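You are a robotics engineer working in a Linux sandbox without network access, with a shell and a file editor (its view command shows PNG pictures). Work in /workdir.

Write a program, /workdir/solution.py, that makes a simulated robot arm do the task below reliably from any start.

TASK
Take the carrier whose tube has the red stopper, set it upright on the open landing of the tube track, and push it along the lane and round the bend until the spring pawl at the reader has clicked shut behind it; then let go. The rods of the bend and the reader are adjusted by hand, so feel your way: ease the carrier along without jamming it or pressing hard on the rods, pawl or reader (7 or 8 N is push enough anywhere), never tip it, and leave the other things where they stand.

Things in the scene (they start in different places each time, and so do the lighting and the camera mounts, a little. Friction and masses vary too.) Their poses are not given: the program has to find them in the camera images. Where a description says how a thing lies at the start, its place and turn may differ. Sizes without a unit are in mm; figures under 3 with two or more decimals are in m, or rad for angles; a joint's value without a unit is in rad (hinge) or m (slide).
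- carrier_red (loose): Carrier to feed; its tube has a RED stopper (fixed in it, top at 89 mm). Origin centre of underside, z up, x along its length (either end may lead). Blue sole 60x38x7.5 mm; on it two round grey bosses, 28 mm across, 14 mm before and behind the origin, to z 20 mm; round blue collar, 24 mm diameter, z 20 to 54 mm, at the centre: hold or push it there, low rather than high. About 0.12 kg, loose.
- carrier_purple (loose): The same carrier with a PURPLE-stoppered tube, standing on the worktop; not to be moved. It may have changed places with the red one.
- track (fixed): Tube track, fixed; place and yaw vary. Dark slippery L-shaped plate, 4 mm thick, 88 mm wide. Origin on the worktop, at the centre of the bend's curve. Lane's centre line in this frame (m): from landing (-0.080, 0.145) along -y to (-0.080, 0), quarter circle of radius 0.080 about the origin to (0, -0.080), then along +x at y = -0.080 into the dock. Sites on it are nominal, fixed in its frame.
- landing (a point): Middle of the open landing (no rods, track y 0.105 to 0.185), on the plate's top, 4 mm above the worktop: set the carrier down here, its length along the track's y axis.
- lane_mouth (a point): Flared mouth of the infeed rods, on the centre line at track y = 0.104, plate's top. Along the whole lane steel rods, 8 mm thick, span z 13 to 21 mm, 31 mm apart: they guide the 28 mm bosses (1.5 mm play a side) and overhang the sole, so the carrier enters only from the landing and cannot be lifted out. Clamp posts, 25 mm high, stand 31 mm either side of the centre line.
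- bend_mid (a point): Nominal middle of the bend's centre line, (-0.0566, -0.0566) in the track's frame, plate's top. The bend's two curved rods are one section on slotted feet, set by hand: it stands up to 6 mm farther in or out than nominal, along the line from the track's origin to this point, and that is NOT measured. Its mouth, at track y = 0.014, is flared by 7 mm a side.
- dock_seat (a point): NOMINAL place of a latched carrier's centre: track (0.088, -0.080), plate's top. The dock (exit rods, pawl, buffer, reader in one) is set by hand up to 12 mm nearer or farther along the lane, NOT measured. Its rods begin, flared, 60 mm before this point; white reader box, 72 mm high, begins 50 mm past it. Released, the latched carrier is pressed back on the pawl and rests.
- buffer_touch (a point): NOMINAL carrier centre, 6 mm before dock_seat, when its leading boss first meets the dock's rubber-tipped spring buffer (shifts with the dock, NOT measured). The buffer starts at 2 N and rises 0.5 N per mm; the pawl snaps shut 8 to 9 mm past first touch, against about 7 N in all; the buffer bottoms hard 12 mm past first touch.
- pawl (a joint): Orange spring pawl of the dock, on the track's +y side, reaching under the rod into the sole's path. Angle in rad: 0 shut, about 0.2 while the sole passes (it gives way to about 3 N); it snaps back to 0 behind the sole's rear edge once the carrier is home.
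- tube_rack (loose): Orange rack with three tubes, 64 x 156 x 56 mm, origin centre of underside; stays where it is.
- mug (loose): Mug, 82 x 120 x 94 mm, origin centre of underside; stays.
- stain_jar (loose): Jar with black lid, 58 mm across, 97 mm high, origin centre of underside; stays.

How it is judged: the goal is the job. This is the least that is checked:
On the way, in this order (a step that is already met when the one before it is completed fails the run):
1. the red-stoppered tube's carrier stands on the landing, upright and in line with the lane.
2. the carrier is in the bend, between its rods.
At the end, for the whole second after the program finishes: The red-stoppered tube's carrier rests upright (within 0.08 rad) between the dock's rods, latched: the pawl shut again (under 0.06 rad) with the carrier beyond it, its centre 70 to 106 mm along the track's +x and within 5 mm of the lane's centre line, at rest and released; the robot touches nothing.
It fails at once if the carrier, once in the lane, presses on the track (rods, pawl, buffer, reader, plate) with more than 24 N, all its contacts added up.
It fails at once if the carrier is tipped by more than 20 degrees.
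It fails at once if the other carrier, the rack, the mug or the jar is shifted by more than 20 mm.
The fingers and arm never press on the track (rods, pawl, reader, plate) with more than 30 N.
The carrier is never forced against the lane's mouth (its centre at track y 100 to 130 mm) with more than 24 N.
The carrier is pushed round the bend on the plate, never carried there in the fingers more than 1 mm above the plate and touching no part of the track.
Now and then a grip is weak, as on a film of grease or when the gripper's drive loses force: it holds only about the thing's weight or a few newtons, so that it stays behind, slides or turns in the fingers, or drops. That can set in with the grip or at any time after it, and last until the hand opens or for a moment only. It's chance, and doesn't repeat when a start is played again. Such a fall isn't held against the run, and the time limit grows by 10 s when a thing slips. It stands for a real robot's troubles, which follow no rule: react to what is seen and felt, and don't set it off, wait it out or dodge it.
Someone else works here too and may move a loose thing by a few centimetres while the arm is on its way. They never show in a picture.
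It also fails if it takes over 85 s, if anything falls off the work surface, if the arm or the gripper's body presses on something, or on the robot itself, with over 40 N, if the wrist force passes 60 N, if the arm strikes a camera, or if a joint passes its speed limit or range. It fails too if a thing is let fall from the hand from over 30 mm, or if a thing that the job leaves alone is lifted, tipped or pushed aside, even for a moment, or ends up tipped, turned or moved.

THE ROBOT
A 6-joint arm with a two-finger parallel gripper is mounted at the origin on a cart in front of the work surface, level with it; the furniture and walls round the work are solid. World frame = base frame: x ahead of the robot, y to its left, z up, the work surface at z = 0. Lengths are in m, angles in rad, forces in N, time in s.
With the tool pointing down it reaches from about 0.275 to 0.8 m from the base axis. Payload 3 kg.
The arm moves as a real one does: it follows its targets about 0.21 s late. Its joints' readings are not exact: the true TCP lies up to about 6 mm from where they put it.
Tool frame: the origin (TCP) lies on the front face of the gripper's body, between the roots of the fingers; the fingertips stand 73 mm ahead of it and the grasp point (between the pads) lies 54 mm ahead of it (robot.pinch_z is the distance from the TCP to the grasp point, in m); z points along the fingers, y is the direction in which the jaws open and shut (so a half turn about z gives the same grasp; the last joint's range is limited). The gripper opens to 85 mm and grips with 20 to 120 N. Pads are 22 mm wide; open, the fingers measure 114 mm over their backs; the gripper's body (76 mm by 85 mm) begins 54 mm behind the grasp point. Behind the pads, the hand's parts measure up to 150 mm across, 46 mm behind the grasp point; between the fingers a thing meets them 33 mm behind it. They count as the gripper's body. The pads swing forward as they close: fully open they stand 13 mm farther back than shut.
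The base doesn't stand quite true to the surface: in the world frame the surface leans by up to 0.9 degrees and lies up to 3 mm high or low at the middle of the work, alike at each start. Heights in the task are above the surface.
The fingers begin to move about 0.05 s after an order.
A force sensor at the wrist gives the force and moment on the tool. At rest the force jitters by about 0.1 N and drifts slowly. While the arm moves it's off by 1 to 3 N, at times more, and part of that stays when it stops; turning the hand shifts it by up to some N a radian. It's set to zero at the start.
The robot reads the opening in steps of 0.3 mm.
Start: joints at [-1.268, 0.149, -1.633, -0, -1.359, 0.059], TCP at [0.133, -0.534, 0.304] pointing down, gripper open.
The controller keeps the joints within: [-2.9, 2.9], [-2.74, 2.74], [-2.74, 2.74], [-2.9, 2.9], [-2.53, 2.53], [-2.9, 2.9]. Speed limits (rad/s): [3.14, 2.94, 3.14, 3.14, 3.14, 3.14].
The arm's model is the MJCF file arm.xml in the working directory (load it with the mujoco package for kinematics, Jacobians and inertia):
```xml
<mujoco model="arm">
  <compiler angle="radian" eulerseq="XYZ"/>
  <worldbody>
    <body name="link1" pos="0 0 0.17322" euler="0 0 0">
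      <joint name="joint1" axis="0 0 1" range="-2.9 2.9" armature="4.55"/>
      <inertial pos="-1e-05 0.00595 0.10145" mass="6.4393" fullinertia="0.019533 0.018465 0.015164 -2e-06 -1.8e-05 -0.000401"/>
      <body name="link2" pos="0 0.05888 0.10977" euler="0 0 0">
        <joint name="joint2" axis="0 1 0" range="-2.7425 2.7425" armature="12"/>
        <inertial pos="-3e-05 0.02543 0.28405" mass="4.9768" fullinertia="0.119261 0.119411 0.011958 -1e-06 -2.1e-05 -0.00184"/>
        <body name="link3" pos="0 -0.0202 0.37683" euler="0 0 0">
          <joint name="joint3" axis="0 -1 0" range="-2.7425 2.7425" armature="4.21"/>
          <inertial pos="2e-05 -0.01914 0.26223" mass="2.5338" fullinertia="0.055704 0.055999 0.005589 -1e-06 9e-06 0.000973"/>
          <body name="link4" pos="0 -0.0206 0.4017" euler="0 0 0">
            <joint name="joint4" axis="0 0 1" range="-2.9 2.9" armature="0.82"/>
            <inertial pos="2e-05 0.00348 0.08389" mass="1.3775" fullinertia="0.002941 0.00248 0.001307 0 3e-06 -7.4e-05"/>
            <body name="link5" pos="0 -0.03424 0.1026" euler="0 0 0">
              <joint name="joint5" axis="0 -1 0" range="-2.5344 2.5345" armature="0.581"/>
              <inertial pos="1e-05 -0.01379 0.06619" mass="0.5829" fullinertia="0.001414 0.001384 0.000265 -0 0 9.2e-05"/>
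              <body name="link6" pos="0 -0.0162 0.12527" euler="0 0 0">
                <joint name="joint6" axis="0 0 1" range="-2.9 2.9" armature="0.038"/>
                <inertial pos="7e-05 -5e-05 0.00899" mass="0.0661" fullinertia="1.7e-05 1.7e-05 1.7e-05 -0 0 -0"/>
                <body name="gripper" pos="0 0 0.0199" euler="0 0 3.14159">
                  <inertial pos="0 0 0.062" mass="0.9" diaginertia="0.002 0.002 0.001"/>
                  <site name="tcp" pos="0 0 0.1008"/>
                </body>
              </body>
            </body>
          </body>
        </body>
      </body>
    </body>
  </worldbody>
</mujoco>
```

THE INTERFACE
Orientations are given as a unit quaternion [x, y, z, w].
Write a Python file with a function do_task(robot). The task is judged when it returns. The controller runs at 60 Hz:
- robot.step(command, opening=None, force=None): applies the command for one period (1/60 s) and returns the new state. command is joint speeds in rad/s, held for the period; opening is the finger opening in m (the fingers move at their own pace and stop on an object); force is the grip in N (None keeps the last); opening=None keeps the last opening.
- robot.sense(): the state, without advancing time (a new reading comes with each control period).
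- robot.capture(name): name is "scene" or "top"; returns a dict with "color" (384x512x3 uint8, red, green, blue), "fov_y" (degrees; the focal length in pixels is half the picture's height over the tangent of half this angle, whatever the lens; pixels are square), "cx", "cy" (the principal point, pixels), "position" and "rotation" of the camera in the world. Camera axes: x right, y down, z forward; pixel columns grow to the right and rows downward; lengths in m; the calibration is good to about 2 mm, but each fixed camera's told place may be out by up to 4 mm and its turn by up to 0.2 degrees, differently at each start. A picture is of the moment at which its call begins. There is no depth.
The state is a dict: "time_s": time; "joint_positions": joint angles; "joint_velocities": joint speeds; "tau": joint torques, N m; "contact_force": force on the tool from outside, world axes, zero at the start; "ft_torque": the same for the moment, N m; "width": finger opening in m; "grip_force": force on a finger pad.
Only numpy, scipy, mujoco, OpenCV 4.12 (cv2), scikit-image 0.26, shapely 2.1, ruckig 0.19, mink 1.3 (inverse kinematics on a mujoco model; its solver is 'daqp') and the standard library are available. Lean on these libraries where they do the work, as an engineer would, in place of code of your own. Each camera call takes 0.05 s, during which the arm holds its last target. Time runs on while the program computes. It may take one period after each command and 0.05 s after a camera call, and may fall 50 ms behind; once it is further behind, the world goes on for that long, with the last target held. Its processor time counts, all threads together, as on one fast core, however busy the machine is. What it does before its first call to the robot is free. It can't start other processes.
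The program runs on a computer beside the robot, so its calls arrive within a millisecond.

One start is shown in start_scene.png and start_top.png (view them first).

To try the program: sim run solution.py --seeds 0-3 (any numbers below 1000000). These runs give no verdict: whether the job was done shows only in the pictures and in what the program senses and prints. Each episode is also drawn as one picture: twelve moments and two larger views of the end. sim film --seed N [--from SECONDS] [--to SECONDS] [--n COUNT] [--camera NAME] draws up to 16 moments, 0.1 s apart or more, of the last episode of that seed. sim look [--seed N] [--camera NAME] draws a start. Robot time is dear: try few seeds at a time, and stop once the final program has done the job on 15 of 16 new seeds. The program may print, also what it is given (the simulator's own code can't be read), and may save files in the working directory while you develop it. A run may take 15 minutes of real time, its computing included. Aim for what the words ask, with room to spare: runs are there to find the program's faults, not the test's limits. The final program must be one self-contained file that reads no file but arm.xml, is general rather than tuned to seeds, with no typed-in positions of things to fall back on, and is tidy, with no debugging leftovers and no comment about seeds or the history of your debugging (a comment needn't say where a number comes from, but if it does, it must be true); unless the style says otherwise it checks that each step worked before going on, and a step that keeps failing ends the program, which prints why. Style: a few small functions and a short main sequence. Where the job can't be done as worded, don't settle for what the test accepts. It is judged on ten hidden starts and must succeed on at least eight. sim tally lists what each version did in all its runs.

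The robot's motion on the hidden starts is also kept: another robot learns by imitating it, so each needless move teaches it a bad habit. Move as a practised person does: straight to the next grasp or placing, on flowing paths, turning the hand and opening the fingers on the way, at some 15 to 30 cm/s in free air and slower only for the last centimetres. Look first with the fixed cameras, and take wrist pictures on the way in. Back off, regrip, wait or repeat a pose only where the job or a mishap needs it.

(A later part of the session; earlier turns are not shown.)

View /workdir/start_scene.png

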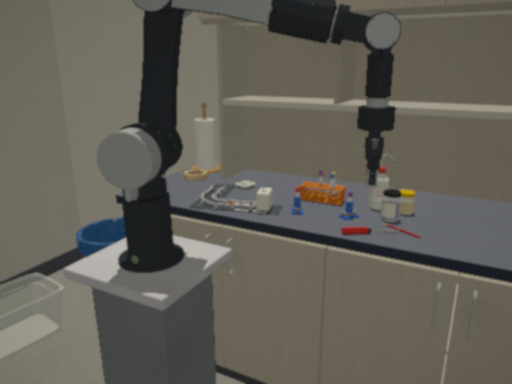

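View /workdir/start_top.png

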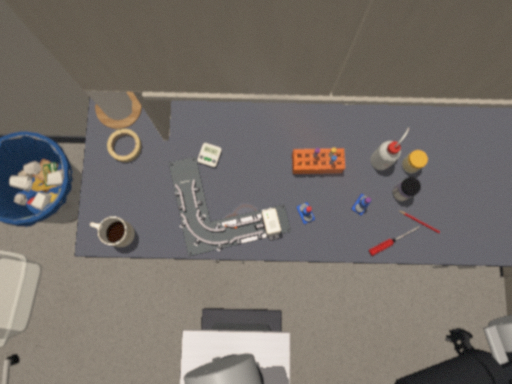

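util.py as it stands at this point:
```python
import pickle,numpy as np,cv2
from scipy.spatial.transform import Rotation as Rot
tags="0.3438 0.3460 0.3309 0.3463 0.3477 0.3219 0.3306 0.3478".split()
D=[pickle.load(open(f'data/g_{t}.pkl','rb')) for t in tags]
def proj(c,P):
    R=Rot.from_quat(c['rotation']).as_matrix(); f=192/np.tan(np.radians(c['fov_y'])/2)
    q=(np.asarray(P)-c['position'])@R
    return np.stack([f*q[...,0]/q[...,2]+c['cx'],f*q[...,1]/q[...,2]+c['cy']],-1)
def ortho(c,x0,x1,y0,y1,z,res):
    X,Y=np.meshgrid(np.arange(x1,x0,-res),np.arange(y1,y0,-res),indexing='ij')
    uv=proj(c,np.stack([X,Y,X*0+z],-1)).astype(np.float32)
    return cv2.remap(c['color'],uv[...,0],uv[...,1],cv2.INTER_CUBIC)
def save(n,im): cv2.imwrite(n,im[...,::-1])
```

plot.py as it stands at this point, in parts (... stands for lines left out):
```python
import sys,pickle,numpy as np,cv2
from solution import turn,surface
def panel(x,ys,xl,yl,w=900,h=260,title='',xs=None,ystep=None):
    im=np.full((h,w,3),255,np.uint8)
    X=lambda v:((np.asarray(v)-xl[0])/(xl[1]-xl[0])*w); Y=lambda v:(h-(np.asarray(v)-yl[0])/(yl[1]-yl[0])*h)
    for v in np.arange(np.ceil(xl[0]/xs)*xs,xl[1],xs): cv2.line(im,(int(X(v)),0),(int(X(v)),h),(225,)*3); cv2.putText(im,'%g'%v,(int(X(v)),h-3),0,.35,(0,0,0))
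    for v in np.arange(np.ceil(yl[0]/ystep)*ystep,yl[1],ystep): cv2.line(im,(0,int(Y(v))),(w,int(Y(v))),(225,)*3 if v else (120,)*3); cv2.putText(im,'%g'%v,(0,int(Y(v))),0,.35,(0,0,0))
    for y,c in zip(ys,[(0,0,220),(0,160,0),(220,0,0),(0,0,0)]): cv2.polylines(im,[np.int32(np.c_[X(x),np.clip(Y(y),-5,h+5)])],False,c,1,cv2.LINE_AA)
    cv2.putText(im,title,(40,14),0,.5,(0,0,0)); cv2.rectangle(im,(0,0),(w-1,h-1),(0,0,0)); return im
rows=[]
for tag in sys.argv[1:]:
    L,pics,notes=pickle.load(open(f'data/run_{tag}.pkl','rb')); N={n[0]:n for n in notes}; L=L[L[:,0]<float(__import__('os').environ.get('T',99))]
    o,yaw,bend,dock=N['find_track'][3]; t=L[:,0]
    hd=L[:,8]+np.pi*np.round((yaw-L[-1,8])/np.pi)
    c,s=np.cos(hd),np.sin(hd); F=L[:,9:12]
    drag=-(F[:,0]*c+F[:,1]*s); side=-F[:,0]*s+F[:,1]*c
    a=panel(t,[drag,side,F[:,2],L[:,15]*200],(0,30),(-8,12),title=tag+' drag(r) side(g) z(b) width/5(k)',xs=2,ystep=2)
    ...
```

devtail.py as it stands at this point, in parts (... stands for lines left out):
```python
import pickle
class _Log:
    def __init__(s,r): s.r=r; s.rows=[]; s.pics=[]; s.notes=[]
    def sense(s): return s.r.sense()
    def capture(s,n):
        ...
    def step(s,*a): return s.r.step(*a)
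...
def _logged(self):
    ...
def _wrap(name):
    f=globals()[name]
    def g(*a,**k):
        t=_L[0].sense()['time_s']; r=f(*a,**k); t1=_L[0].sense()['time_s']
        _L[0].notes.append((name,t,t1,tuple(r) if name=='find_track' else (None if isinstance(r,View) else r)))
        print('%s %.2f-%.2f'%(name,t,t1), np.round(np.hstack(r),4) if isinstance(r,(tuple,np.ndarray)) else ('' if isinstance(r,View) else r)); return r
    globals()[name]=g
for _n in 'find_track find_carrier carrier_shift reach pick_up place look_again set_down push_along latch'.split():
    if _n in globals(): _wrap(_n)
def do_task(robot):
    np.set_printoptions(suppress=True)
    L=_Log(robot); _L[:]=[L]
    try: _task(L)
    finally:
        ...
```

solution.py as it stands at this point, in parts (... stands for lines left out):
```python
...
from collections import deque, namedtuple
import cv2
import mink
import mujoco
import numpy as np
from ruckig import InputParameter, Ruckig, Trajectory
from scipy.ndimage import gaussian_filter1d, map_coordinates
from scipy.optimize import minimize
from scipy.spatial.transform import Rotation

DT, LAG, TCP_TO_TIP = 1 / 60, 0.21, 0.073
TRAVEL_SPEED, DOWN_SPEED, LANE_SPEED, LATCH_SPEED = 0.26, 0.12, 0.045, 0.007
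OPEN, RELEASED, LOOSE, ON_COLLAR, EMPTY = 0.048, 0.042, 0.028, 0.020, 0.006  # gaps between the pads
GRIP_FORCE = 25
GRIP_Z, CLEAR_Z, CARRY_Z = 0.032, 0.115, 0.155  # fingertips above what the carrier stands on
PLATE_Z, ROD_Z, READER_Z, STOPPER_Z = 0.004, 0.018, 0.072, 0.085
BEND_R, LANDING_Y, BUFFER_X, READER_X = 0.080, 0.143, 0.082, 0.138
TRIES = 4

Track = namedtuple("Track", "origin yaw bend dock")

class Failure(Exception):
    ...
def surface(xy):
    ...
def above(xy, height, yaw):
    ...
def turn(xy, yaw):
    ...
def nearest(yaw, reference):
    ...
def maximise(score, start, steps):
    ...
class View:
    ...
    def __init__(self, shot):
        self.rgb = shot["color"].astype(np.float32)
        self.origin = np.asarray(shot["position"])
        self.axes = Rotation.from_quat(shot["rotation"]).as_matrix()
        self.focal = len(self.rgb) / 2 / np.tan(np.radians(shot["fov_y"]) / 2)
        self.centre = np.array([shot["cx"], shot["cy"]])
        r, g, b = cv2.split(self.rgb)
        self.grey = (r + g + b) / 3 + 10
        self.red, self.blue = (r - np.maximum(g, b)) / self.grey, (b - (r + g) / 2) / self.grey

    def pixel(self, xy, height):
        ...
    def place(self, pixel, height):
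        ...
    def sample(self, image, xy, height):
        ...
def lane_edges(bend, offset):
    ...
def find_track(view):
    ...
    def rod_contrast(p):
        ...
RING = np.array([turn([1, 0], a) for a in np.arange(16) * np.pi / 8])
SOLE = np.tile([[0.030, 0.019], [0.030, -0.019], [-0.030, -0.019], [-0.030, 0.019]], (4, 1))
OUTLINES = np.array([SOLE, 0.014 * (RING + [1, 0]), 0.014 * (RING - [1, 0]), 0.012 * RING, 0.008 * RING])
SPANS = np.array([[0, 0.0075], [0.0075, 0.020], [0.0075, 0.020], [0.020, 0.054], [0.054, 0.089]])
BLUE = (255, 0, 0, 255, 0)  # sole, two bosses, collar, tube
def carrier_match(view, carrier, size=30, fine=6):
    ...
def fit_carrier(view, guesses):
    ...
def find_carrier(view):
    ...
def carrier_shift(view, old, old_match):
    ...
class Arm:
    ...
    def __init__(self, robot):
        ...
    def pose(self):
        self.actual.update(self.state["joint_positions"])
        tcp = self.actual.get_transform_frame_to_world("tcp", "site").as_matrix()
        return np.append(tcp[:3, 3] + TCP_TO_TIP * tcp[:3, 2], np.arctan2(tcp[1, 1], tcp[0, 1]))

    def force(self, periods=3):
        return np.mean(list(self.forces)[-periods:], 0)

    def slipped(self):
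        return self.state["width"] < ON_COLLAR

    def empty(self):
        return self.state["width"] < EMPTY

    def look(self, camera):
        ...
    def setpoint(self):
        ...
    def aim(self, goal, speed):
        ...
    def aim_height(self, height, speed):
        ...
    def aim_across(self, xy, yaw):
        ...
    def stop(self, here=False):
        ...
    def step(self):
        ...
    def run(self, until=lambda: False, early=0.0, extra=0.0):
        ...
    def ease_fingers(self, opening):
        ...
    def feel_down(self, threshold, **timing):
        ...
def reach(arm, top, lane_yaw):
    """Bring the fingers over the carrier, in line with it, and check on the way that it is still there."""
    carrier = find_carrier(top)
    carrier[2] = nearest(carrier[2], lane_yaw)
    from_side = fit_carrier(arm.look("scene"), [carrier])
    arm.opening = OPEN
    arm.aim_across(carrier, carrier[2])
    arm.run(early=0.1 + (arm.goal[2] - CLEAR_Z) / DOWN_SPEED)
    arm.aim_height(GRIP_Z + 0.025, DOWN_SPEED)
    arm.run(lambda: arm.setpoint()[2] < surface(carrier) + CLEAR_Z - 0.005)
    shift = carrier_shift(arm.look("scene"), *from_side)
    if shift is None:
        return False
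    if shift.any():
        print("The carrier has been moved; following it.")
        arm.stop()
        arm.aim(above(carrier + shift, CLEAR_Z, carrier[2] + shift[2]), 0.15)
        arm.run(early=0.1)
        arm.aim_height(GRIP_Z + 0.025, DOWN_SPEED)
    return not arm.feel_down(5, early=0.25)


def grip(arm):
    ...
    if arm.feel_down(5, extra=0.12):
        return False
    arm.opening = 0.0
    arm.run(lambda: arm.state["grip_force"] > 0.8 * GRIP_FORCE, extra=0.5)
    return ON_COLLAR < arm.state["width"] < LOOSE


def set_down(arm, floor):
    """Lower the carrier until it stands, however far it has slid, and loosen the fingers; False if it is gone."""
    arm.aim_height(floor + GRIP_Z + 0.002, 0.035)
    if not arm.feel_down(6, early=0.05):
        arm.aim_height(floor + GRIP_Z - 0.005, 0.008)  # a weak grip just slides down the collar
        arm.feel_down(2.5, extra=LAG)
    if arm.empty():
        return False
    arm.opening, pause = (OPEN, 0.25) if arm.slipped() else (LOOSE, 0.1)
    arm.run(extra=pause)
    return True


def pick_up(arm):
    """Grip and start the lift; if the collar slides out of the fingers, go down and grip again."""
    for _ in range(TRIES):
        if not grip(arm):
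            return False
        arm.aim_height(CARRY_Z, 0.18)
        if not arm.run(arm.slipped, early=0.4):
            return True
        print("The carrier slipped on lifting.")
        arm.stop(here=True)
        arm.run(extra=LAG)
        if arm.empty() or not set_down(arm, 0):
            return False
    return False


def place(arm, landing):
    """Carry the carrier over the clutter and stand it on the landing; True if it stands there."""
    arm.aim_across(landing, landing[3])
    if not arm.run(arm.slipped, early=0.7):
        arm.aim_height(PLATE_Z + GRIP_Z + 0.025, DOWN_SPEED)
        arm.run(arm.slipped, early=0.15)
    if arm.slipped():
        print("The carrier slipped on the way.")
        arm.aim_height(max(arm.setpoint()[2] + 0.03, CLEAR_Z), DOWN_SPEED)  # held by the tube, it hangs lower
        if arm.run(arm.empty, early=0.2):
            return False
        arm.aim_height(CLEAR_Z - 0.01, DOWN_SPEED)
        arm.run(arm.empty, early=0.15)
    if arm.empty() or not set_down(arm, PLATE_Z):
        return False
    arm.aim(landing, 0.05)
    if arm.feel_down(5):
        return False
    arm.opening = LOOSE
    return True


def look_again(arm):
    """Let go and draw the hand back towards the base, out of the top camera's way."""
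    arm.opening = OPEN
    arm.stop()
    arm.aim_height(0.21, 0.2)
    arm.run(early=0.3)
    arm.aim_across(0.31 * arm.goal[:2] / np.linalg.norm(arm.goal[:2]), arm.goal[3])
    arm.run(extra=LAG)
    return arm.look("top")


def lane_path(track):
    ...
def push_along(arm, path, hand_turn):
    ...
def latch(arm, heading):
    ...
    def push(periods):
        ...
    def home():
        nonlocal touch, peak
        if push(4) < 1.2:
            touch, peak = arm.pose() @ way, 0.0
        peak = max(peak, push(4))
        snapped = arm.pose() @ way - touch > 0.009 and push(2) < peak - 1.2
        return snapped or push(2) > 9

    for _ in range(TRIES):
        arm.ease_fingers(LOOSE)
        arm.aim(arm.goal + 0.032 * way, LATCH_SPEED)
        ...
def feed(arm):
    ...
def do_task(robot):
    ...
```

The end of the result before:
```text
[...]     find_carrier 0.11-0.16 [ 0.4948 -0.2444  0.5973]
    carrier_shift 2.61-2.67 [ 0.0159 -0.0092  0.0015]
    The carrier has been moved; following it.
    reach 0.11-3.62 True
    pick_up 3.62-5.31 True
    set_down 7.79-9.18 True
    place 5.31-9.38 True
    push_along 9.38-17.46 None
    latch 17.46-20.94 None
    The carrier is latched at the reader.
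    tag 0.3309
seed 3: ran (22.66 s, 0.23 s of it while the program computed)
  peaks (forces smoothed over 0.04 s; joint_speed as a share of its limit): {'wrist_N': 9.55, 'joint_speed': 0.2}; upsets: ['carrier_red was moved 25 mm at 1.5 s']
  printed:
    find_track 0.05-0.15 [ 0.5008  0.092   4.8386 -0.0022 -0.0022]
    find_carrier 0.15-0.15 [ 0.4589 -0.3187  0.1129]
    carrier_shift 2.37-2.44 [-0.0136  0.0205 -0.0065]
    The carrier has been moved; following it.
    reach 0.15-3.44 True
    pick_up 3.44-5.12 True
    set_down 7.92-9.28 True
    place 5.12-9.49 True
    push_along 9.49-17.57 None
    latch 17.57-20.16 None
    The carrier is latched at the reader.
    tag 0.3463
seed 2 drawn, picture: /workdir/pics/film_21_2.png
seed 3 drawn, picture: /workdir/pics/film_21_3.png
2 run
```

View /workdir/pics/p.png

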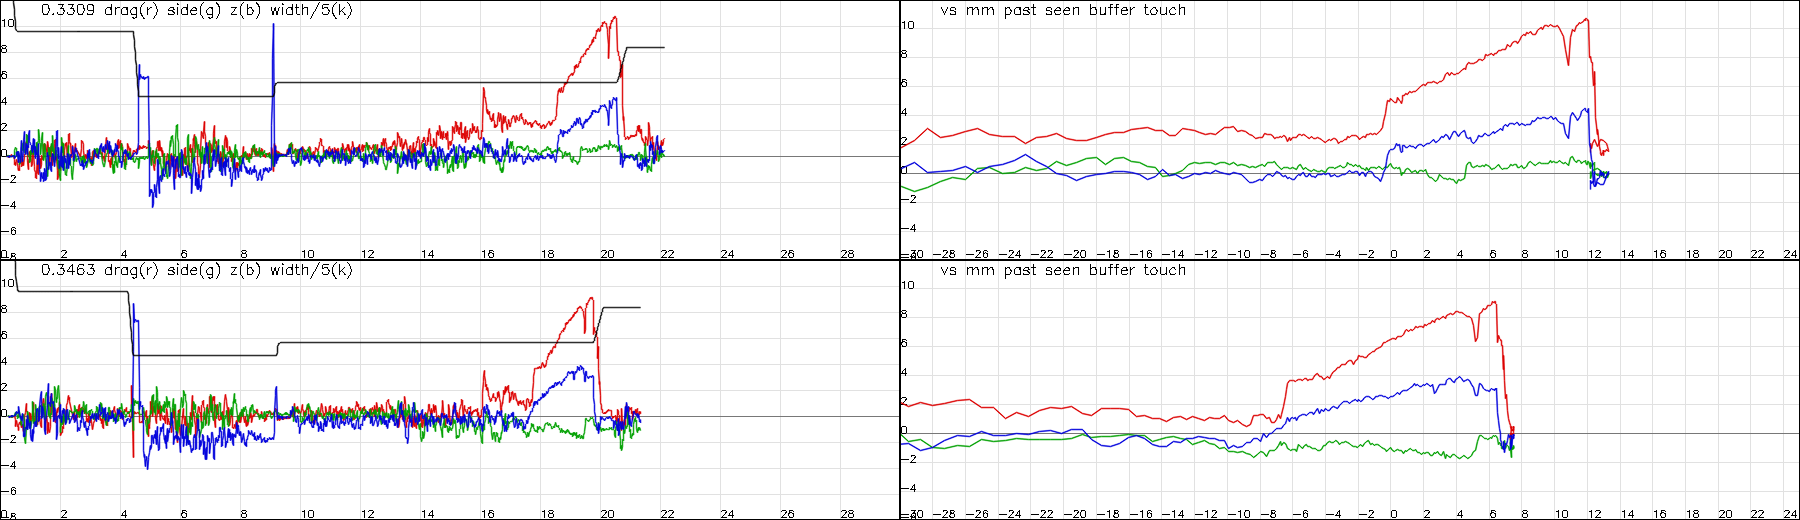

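```bash
cd /workdir; sed -i 's/\[40:-46\]/[40:-49]/' solution.py; cat > devcheck.py <<'E'

def feed(arm):
    top = arm.look("top")
    T=find_track(top)
    path = lane_path(T)
    hand_turn = nearest(path[0, 3], arm.goal[3]) - path[0, 3]
    landing = path[0] + [0, 0, 0, hand_turn]
    def report(w,top):
        c=find_carrier(top); print(w,'in track frame',(1e3*turn(c[:2]-T.origin,-T.yaw)).round(1),'yaw',round(nearest(c[2]-T.yaw,.7),3),'seat',round(88+1e3*T.dock,1))
    assert reach(arm, top, landing[3]) and pick_up(arm) and place(arm, landing)
    arm.opening=OPEN; arm.run(extra=.3)
    top = look_again(arm); report('landing',top)
    assert reach(arm, top, landing[3]) and pick_up(arm) and place(arm, landing)
    err=turn([0.008,0.008] if T.bend>-.003 else [-.008,-.008],T.yaw)
    bad=lane_path(T._replace(origin=T.origin+err)); k=np.clip(np.arange(len(bad))/15,0,1)[:,None]
    path=path*(1-k)+bad*k
    push_along(arm, path[:-8], hand_turn)
    latch(arm, path[-1, 3])
    arm.aim_height(CLEAR_Z + 0.015, 0.15); arm.run(extra=LAG)
    report('dock',look_again(arm))
E
cat solution.py devcheck.py devtail.py > dev2.py; sim run dev2.py --seeds 1,5 2>&1 | grep -v "find_\|set_down"; sed -i 's/(0,30),(-8,12)/(0,40),(-8,12)/' plot.py; python plot.py 0.3460 0.3219
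```

View /workdir/pics/p.png

```text
seed 1: ran (36.33 s, 0.37 s of it while the program computed)
  peaks (forces smoothed over 0.04 s; joint_speed as a share of its limit): {'wrist_N': 9.76, 'joint_speed': 0.32}
  printed:
    carrier_shift 2.51-2.51 [0. 0. 0.]
    reach 0.14-2.84 True
    pick_up 2.84-4.53 True
    place 4.53-8.96 True
    look_again 9.26-12.29 
    landing in track frame [-82.6 142.3] yaw 1.547 seat 85.4
    carrier_shift 14.42-14.42 [0. 0. 0.]
    reach 12.29-14.77 True
    pick_up 14.77-16.45 True
    place 16.45-19.50 True
    push_along 19.50-27.33 None
    latch 27.33-31.83 None
    look_again 33.03-34.98 
    Stopped: no upright carrier with a red stopper is to be seen.
    tag 0.3460
seed 5: ran (32.65 s, 0.37 s of it while the program computed)
  peaks (forces smoothed over 0.04 s; joint_speed as a share of its limit): {'wrist_N': 9.64, 'joint_speed': 0.36}
  printed:
    carrier_shift 2.42-2.42 [0. 0. 0.]
    reach 0.19-2.76 True
    pick_up 2.76-4.44 True
    place 4.44-8.41 True
    look_again 8.71-11.78 
    landing in track frame [-72.9 142.1] yaw 1.548 seat 84.0
    carrier_shift 13.97-13.97 [0. 0. 0.]
    reach 11.82-14.32 True
    pick_up 14.32-16.00 True
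    place 16.00-18.98 True
    push_along 18.98-26.70 None
    Stopped: no buffer was felt in the dock.
    tag 0.3219
seed 1 drawn, picture: /workdir/pics/film_23_1.png
seed 5 drawn, picture: /workdir/pics/film_23_5.png
2 run
```

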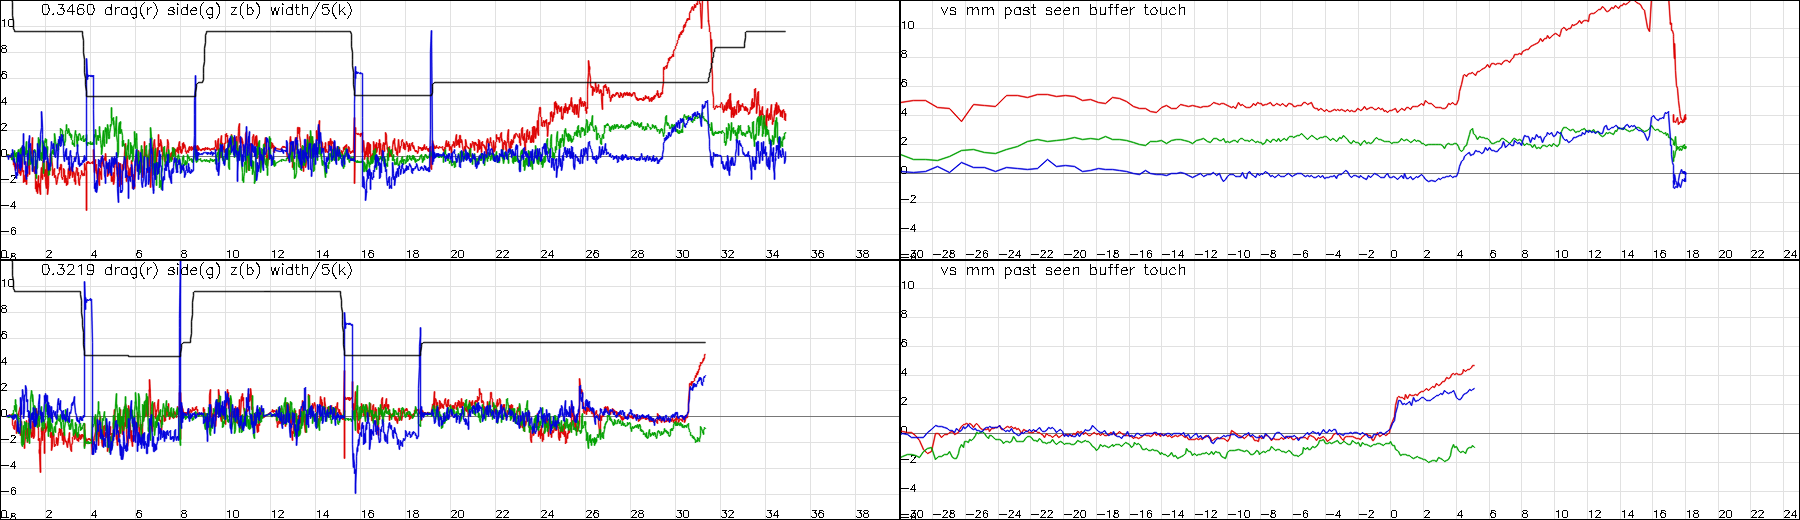

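```bash
cd /workdir; python - <<'E'
s=open('solution.py').read()
def rep(a,b):
    global s
    assert s.count(a)==1,a
    s=s.replace(a,b)
rep('TRIES = 4\n','CAMERA_TO_ARM = np.array([0.0013, 0.0015, 0])  # mean offset, measured by placing a carrier and looking\nTRIES = 4\n')
rep('np.asarray(shot["position"])','shot["position"] + CAMERA_TO_ARM')
rep('0.032 * way','0.036 * way')
open('solution.py','w').write(s)
E
sed -i "s/'find_track find_carrier carrier_shift/'find_track fit_carrier carrier_shift/" devtail.py
cat solution.py devtail.py > dev.py; sim run dev.py --seeds 6-11 > r1.txt; grep -v "set_down\|drawn" r1.txt; sed -i 's/(0,40),(-8,12)/(0,30),(-8,12)/' plot.py; python plot.py $(grep " tag" r1.txt | awk '{print $2}')
```

View /workdir/pics/p.png

```text
seed 6: ran (26.2 s, 0.22 s of it while the program computed)
  peaks (forces smoothed over 0.04 s; joint_speed as a share of its limit): {'wrist_N': 27.85, 'joint_speed': 0.21}
  printed:
    find_track 0.05-0.17 [0.501  0.0668 5.1812 0.0008 0.0092]
    fit_carrier 0.17-0.22 [ 0.5157 -0.4035  0.2623  0.9452]
    fit_carrier 0.27-0.32 [ 0.5189 -0.398  -2.858   0.9582]
    carrier_shift 2.48-2.48 [0. 0. 0.]
    reach 0.17-2.82 True
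    The carrier slipped on lifting.
    pick_up 2.82-6.98 True
    place 6.98-11.70 True
    push_along 11.70-20.08 None
    latch 20.08-23.70 None
    The carrier is latched at the reader.
    tag 0.3306
seed 7: ran (23.64 s, 0.17 s of it while the program computed)
  peaks (forces smoothed over 0.04 s; joint_speed as a share of its limit): {'wrist_N': 10.1, 'joint_speed': 0.2}
  printed:
    find_track 0.05-0.17 [ 0.5159  0.1377  4.8735 -0.0023  0.0102]
    fit_carrier 0.17-0.17 [ 0.4886 -0.336   0.0347  0.952 ]
    fit_carrier 0.22-0.28 [ 0.4777 -0.3387 -3.0418  0.9263]
    carrier_shift 2.46-2.46 [0. 0. 0.]
    reach 0.17-2.79 True
    pick_up 2.79-4.47 True
    place 4.47-9.14 True
    push_along 9.14-17.43 None
    latch 17.43-21.14 None
    The carrier is latched at the reader.
    tag 0.3478
seed 8: ran (24.54 s, 0.29 s of it while the program computed)
  peaks (forces smoothed over 0.04 s; joint_speed as a share of its limit): {'wrist_N': 10.25, 'joint_speed': 0.21}; upsets: ['carrier_red was moved 16 mm at 2.3 s']
  printed:
    find_track 0.05-0.17 [ 0.5043  0.1007  5.09    0.0045 -0.001 ]
    fit_carrier 0.17-0.22 [ 0.5439 -0.3812  0.2075  0.9346]
    fit_carrier 0.27-0.32 [ 0.5533 -0.3777 -2.9803  0.9461]
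    fit_carrier 2.62-2.69 [ 0.5577 -0.3655 -2.9692  0.9358]
    carrier_shift 2.62-2.69 [0.0044 0.0122 0.0111]
    The carrier has been moved; following it.
    reach 0.17-3.61 True
    pick_up 3.61-5.29 True
    place 5.29-9.97 True
    push_along 9.97-18.26 None
    latch 18.26-22.04 None
    The carrier is latched at the reader.
    tag 0.3207
seed 9: ran (24.16 s, 0.26 s of it while the program computed)
  peaks (forces smoothed over 0.04 s; joint_speed as a share of its limit): {'wrist_N': 10.14, 'joint_speed': 0.39}; upsets: ['carrier_red was moved 22 mm at 2.4 s']
  printed:
    find_track 0.05-0.18 [ 0.5343  0.1141  5.093   0.0048 -0.0036]
    fit_carrier 0.18-0.24 [ 0.5029 -0.2323  2.0402  0.9471]
    fit_carrier 0.29-0.29 [ 0.5007 -0.2295 -4.2688  0.9442]
    fit_carrier 2.74-2.81 [ 0.4802 -0.2413 -4.2094  0.9521]
    carrier_shift 2.74-2.81 [-0.0206 -0.0118  0.0595]
    The carrier has been moved; following it.
    reach 0.18-3.81 True
    pick_up 3.81-5.49 True
    place 5.49-9.78 True
    push_along 9.78-18.01 None
    latch 18.01-21.66 None
    The carrier is latched at the reader.
    tag 0.3182
seed 10: ran (23.67 s, 0.16 s of it while the program computed)
  peaks (forces smoothed over 0.04 s; joint_speed as a share of its limit): {'wrist_N': 10.8, 'joint_speed': 0.21}
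  printed:
    find_track 0.05-0.15 [ 0.5016  0.0422  5.1578 -0.0025 -0.0006]
    fit_carrier 0.15-0.21 [ 0.4682 -0.3596  0.5955  0.9611]
    fit_carrier 0.26-0.26 [ 0.4743 -0.3598 -2.5467  0.9722]
    carrier_shift 2.31-2.31 [0. 0. 0.]
    reach 0.15-2.66 True
    pick_up 2.66-4.34 True
    place 4.34-8.84 True
    push_along 8.84-16.93 None
    latch 16.93-21.18 None
    The carrier is latched at the reader.
    tag 0.3344
seed 11: ran (23.73 s, 0.17 s of it while the program computed)
  peaks (forces smoothed over 0.04 s; joint_speed as a share of its limit): {'wrist_N': 10.26, 'joint_speed': 0.2}
  printed:
    find_track 0.05-0.17 [ 0.5292  0.0522  5.0898 -0.0025  0.0056]
    fit_carrier 0.17-0.22 [ 0.4704 -0.3343  0.2826  0.9617]
    fit_carrier 0.27-0.27 [ 0.4589 -0.3371 -2.8549  0.976 ]
    carrier_shift 2.38-2.38 [0. 0. 0.]
    reach 0.17-2.72 True
    pick_up 2.72-4.40 True
    place 4.40-8.85 True
    push_along 8.85-17.02 None
    latch 17.02-21.23 None
    The carrier is latched at the reader.
    tag 0.3235
6 run
```

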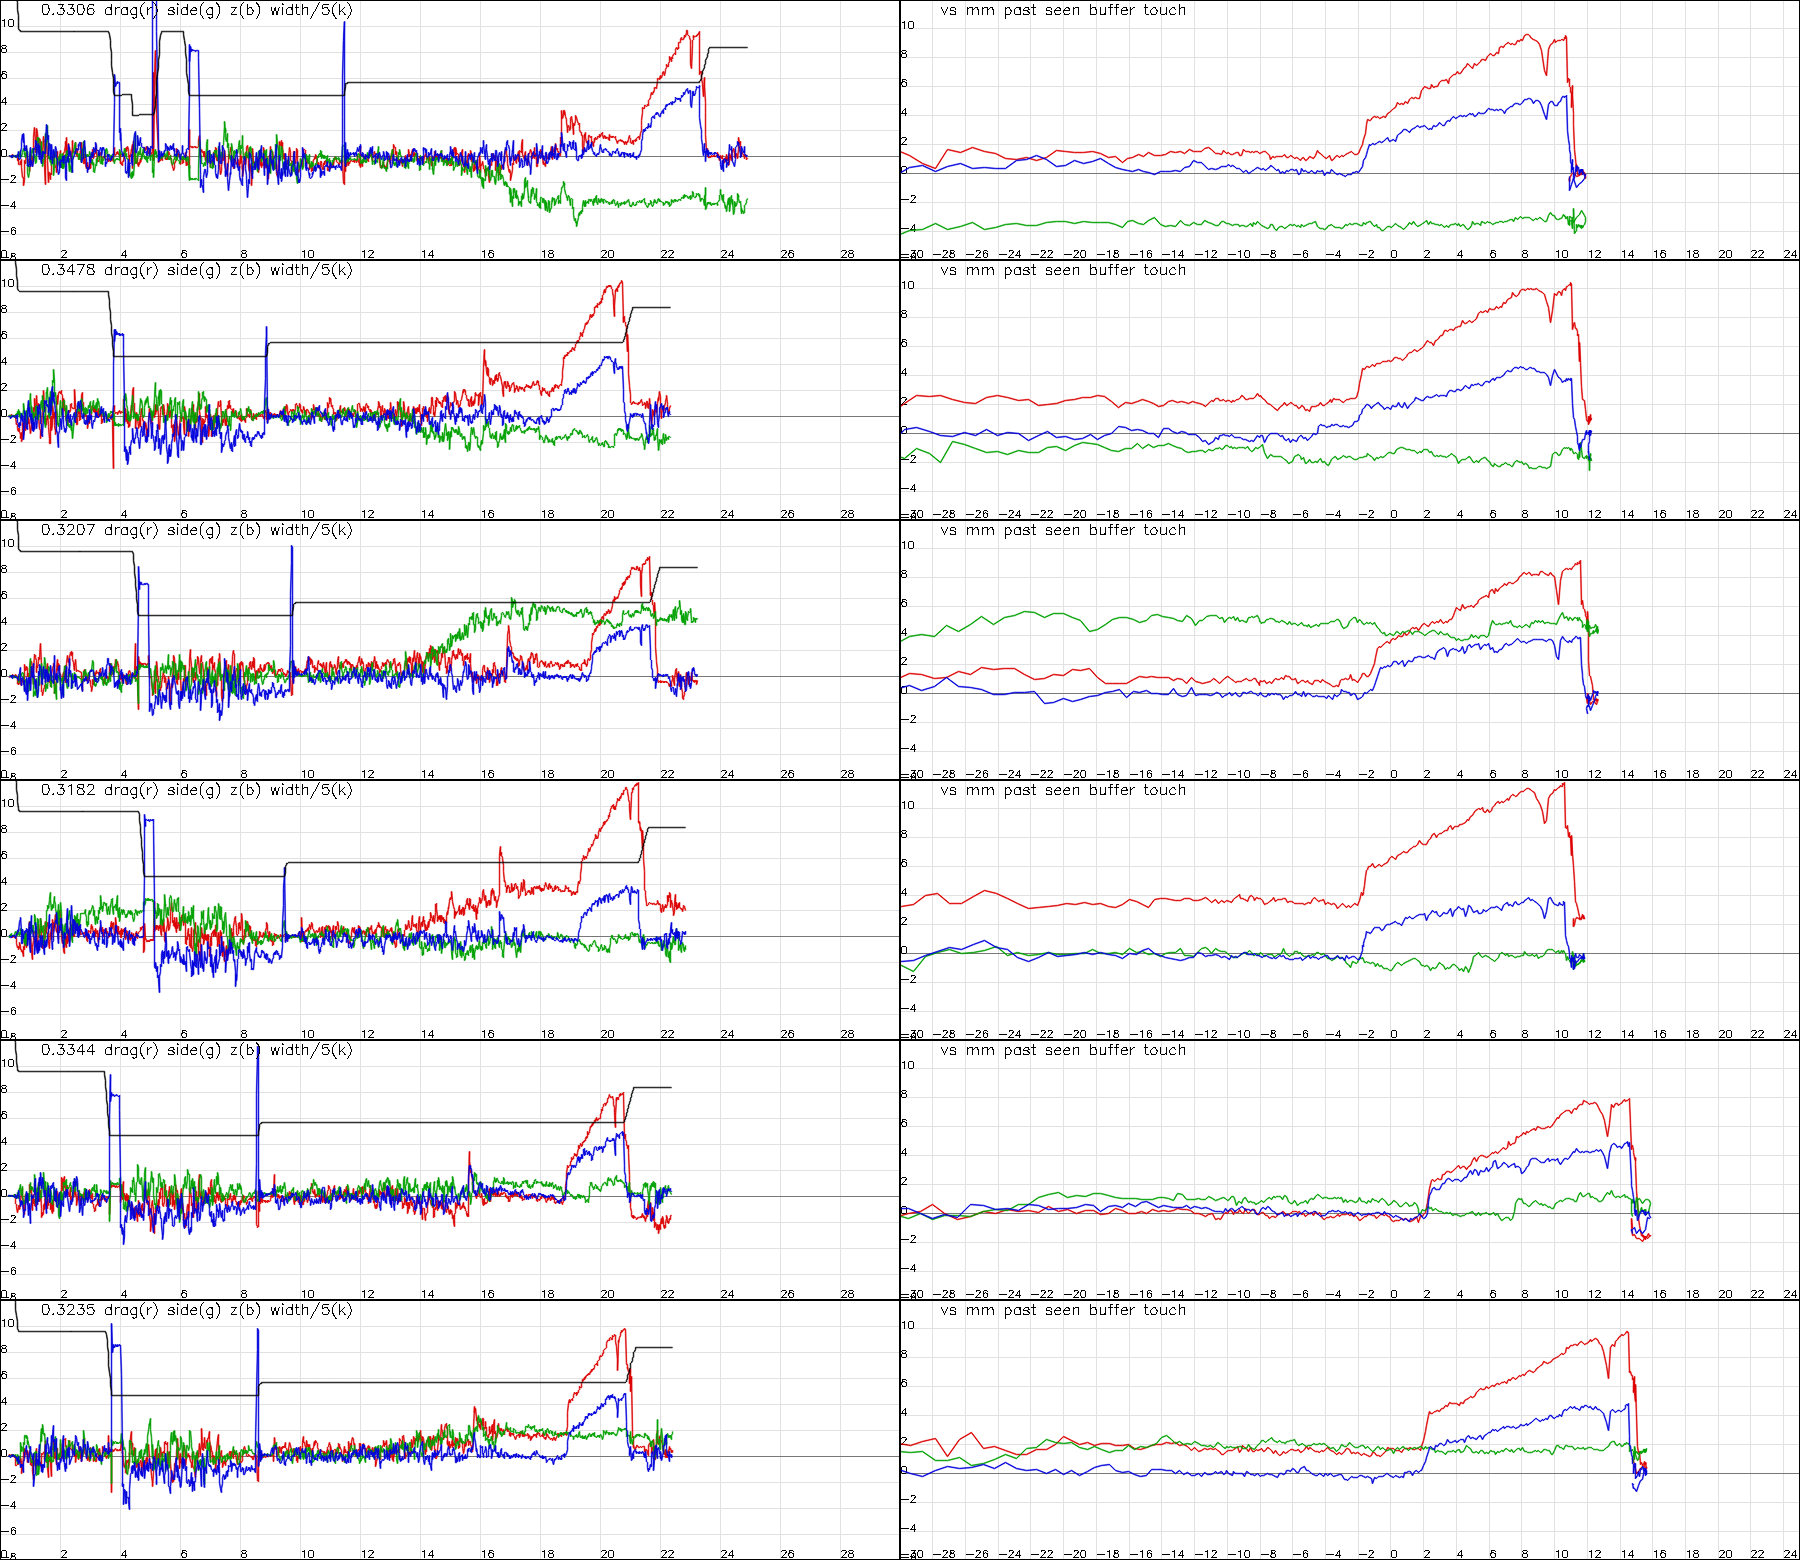

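```bash
cd /workdir; python -c "
from util import *
from solution import surface
np.set_printoptions(suppress=True,linewidth=200,precision=4)
L,pics,notes=pickle.load(open('data/run_0.3306.pkl','rb'))
for r in L[(L[:,0]>3.7)&(L[:,0]<5.6)][::3]: print(r[0].round(2),'cmd %.1f act %.1f'%(1e3*(r[3]-surface(r[1:3])),1e3*(r[7]-surface(r[1:3]))),r[9:12].round(1),r[15:17])
for tag,t in (('0.3309',2.2),('0.3463',1.5),('0.3207',2.3),('0.3182',2.4)):
  L,pics,notes=pickle.load(open(f'data/run_{tag}.pkl','rb')); c=[n for n in notes if n[0]=='fit_carrier']
  c=c[0][3][0] if c else [n for n in notes if n[0]=='find_carrier'][0][3]
  for tt in (t,pics[2]['t']-.05):
    r=L[np.argmin(abs(L[:,0]-tt))]; h=np.linalg.norm(r[5:7]-c[:2]); print(tag,round(tt,2),'horiz %.3f pinch z %.3f dist %.3f'%(h,r[7]+.019,np.hypot(h,r[7]+.014)))
"; sim film --seed 6 --from 3.6 --to 7.0 --n 12
```

```text
3.72 cmd 32.0 act 33.4 [-0.4 -0.  -0.2] [0.0371 0.    ]
3.77 cmd 32.0 act 33.2 [-0.4 -0.1  0.2] [0.0296 0.    ]
3.82 cmd 32.0 act 33.2 [0.5 0.8 4.1] [ 0.0231 27.7404]
3.87 cmd 32.0 act 33.2 [0.1 0.2 5.6] [ 0.0231 26.549 ]
3.92 cmd 32.5 act 33.2 [0.2 0.3 5.7] [ 0.0231 26.5462]
3.97 cmd 34.0 act 33.2 [0.1 0.4 5.7] [ 0.0231 26.546 ]
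4.02 cmd 37.1 act 33.1 [-0.5 -0.3  1.2] [ 0.0231 26.1467]
4.07 cmd 42.3 act 33.1 [-0.6 -0.2  0.2] [0.0236 8.7444]
4.12 cmd 49.2 act 33.1 [-0.3 -0.1  0.2] [0.0238 4.058 ]
4.17 cmd 57.5 act 33.2 [ 0.6 -0.3 -0.4] [0.0238 3.8145]
4.22 cmd 66.4 act 34.5 [ 0.4  0.2 -1.2] [0.0238 3.5441]
4.27 cmd 75.3 act 38.1 [ 0.4  0.4 -0.2] [0.0238 3.0621]
4.32 cmd 84.3 act 44.3 [-0.6  0.8 -0.9] [0.0238 2.17  ]
4.37 cmd 93.4 act 52.9 [ 0.   1.8 -0.5] [0.0236 1.6488]
4.42 cmd 59.5 act 62.9 [-1.4  1.4 -0.7] [0.0173 0.    ]
4.47 cmd 59.5 act 72.4 [0.2 0.5 1.6] [0.0156 6.8261]
4.52 cmd 59.5 act 76.0 [-0.6 -0.1  1.1] [0.0156 3.9155]
4.57 cmd 59.5 act 76.0 [-0.2  0.1  0.7] [0.0156 3.9189]
4.62 cmd 59.5 act 75.0 [-0.4 -0.3  0.8] [0.0156 3.7385]
4.67 cmd 59.5 act 73.1 [-0.  -0.7  1.4] [0.0158 3.714 ]
4.72 cmd 59.0 act 70.7 [-0.1  0.1  0.7] [0.0158 3.1734]
4.77 cmd 57.7 act 68.1 [ 0.4 -0.5  0.7] [0.0158 2.9595]
4.82 cmd 56.0 act 65.8 [0.5 0.3 0.6] [0.0158 3.104 ]
4.87 cmd 54.2 act 63.6 [0.7 0.1 0.4] [0.0158 3.1574]
4.92 cmd 52.5 act 61.5 [0.6 0.4 0.2] [0.0158 3.2355]
4.97 cmd 50.7 act 59.5 [ 0.4 -0.   0.5] [0.0158 3.31  ]
5.02 cmd 49.0 act 57.5 [0.4 0.5 0.8] [0.0158 3.3832]
5.07 cmd 47.2 act 55.6 [ 0.4 -0.   0.6] [0.0158 3.4535]
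5.12 cmd 55.0 act 54.6 [ 5.8  3.1 34. ] [ 0.0158 22.7578]
5.17 cmd 55.0 act 54.5 [ 8.   1.7 25.1] [ 0.0193 12.4318]
5.22 cmd 55.0 act 54.3 [ 3.9  1.1 12.8] [0.0266 6.3685]
5.27 cmd 55.0 act 54.1 [ 0.3 -0.1  1.1] [0.0341 0.5548]
5.32 cmd 55.0 act 54.1 [ 0.  -0.   0.5] [0.0417 0.    ]
5.37 cmd 55.0 act 54.1 [-0.1 -0.1  0.3] [0.0474 0.    ]
5.42 cmd 54.7 act 54.1 [-0.3 -0.1  0.2] [0.0479 0.    ]
5.47 cmd 53.7 act 54.1 [0.1 0.  0.4] [0.0479 0.    ]
5.52 cmd 51.4 act 54.1 [-0.3  0.1  0.6] [0.0479 0.    ]
5.57 cmd 48.6 act 53.7 [ 0.1 -0.4  0.5] [0.0479 0.    ]
0.3309 2.2 horiz 0.067 pinch z 0.203 dist 0.209
0.3309 2.56 horiz 0.008 pinch z 0.160 dist 0.155
0.3463 1.5 horiz 0.188 pinch z 0.249 dist 0.307
0.3463 2.32 horiz 0.009 pinch z 0.161 dist 0.156
0.3207 2.3 horiz 0.048 pinch z 0.194 dist 0.195
0.3207 2.57 horiz 0.009 pinch z 0.161 dist 0.156
0.3182 2.4 horiz 0.057 pinch z 0.196 dist 0.200
0.3182 2.69 horiz 0.010 pinch z 0.161 dist 0.156
picture: /workdir/pics/part_1_6.png
```

```bash
cd /workdir; python - <<'E'
s=open('solution.py').read()
def rep(a,b):
    global s
    assert s.count(a)==1,a
    s=s.replace(a,b)
rep('''    def slipped(self):''','''    def weak(self):
        return self.state["grip_force"] < 0.4 * GRIP_FORCE or self.slipped()

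    def slipped(self):''')
rep('GRIP_Z, CLEAR_Z, CARRY_Z = 0.032, 0.115, 0.155','GRIP_Z, COLLAR_Z, CLEAR_Z, CARRY_Z = 0.032, 0.054, 0.112, 0.155')
rep('CLEAR_Z - 0.005)','CLEAR_Z - 0.010)')
rep(s[s.index('def set_down('):s.index('def look_again(')],'''def set_down(arm, floor):
    """Lower the carrier until it stands, however far it has slid, and loosen the fingers; False if it is gone."""
    standing = floor + (COLLAR_Z if arm.slipped() else GRIP_Z)
    arm.aim_height(standing + 0.002, 0.035)
    if not arm.feel_down(6, early=0.05):
        arm.aim_height(standing - 0.004, 0.008)
        arm.feel_down(2.5, extra=LAG)  # a weak grip feels nothing, but the carrier is down by now
    if arm.empty():
        return False
    arm.opening, pause = (OPEN, 0.25) if arm.weak() else (LOOSE, 0.1)
    arm.run(extra=pause)
    return True


def pick_up(arm):
    """Grip and start the lift; if the grip gives way, go down and grip again."""
    for _ in range(TRIES):
        if not grip(arm):
            return False
        arm.aim_height(CARRY_Z, 0.18)
        if not arm.run(arm.weak, early=0.4):
            return True
        print("The grip gave way on lifting.")
        arm.stop(here=True)
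        arm.run(extra=LAG)
        if arm.empty() or not set_down(arm, 0):
            return False
    return False


def place(arm, landing):
    """Carry the carrier over the clutter and stand it on the landing; True if it stands there."""
    arm.aim_across(landing, landing[3])
    if not arm.run(arm.slipped, early=0.7):
        arm.aim_height(PLATE_Z + GRIP_Z + 0.025, DOWN_SPEED)
        arm.run(arm.slipped, early=0.15)
    if arm.slipped():
        print("The carrier slipped on the way.")
        arm.aim_height(max(arm.setpoint()[2] + 0.03, CLEAR_Z), DOWN_SPEED)  # held by the tube, it hangs lower
        if arm.run(arm.empty, early=0.2):
            return False
        arm.aim_height(CLEAR_Z - 0.01, DOWN_SPEED)
        arm.run(arm.empty, early=0.15)
    if arm.empty() or not set_down(arm, PLATE_Z):
        return False
    arm.aim(landing, 0.05)
    if arm.feel_down(5):
        return False
    arm.ease_fingers(LOOSE)
    return True


''')
rep("Lower the carrier until it stands, however far it has slid, and loosen the fingers; False if it is gone.","Lower the carrier until it stands and loosen the fingers; False if it has dropped out.")
open('solution.py','w').write(s)
E
cat > devcheck.py <<'E'

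_lp=lane_path
def lane_path(T):
    return _lp(T._replace(origin=T.origin+turn([0.012,0],T.yaw)))
E
cat solution.py devcheck.py devtail.py > dev2.py
cat > devcheck.py <<'E'

_s0=Arm.step; _n=[0]
def _s1(self):
    keep=self.opening
    if keep==0.0 and self.goal[1]>0.1 and self.pose()[1]>0.02 and _n[0]<4:
        _n[0]+=1; self.opening=0.0245
    _s0(self); self.opening=keep
Arm.step=_s1
E
cat solution.py devcheck.py devtail.py > dev3.py
sim run dev2.py --seeds 7 | grep -v "fit_\|drawn"; sim run dev3.py --seeds 10| grep -v "fit_"; python plot.py 0.3478 0.3344
```

View /workdir/pics/p.png

```text
seed 7: ran (21.86 s, 0.09 s of it while the program computed)
  peaks (forces smoothed over 0.04 s; joint_speed as a share of its limit): {'wrist_N': 9.65, 'joint_speed': 0.2}
  printed:
    find_track 0.05-0.14 [ 0.5159  0.1377  4.8735 -0.0023  0.0102]
    carrier_shift 2.42-2.42 [0. 0. 0.]
    reach 0.14-2.69 True
    pick_up 2.69-4.38 True
    set_down 7.42-8.81 True
    place 4.38-9.01 True
    push_along 9.01-17.29 None
    latch 17.29-19.38 None
    The carrier is latched at the reader.
    tag 0.3478
1 run
seed 10: stopped at 6.27 s: the program stopped with an error, or used up its computing time (6.27 s, 0.12 s of it while the program computed)
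  peaks (forces smoothed over 0.04 s; joint_speed as a share of its limit): {'wrist_N': 7.9, 'joint_speed': 0.17}
  printed:
    Traceback (most recent call last):
      File "/workdir/dev3.py", line 492, in do_task
        try: _task(L)
             ~~~~~^^^
      File "/workdir/dev3.py", line 453, in do_task
        feed(Arm(robot))
        ~~~~^^^^^^^^^^^^
      File "/workdir/dev3.py", line 440, in feed
        if reach(arm, top, landing[3]) and pick_up(arm) and place(arm, landing):
                                                            ~~~~~^^^^^^^^^^^^^^
      File "/workdir/dev3.py", line 483, in g
        t=_L[0].sense()['time_s']; r=f(*a,**k); t1=_L[0].sense()['time_s']
                                     ~^^^^^^^^
      File "/workdir/dev3.py", line 337, in place
        arm.run(arm.slipped, early=0.15)
        ~~~~~~~^^^^^^^^^^^^^^^^^^^^^^^^^
      File "/workdir/dev3.py", line 250, in run
        self.step()
        ~~~~~~~~~^^
      File "/workdir/dev3.py", line 476, in _logged
        sp=self.setpoint(); _step(self); st=self.state
                            ~~~~~^^^^^^
      File "/workdir/dev3.py", line 461, in _s1
        if keep==0.0 and self.goal[1]>0.1 and self.pose()[1]>0.02 and _n[0]<4:
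                                                                      ^^^^^^^
    TypeError: '<' not supported between instances of 'str' and 'int'
    find_track 0.05-0.12 [ 0.5016  0.0422  5.1578 -0.0025 -0.0006]
    carrier_shift 2.33-2.33 [0. 0. 0.]
    reach 0.12-2.61 True
    pick_up 2.61-4.29 True
    tag 0.3344
seed 10 drawn, picture: /workdir/pics/film_31_10.png
1 run
Traceback (most recent call last):
  File "/workdir/plot.py", line 18, in <module>
    m=t>N['push_along'][2]-2.0; m&=L[:,7]<.05; x=(turn(L[m,5:7]-o,-yaw)[:,0]-.082-dock)*1e3
        ~^^^^^^^^^^^^^^
KeyError: 'push_along'
```

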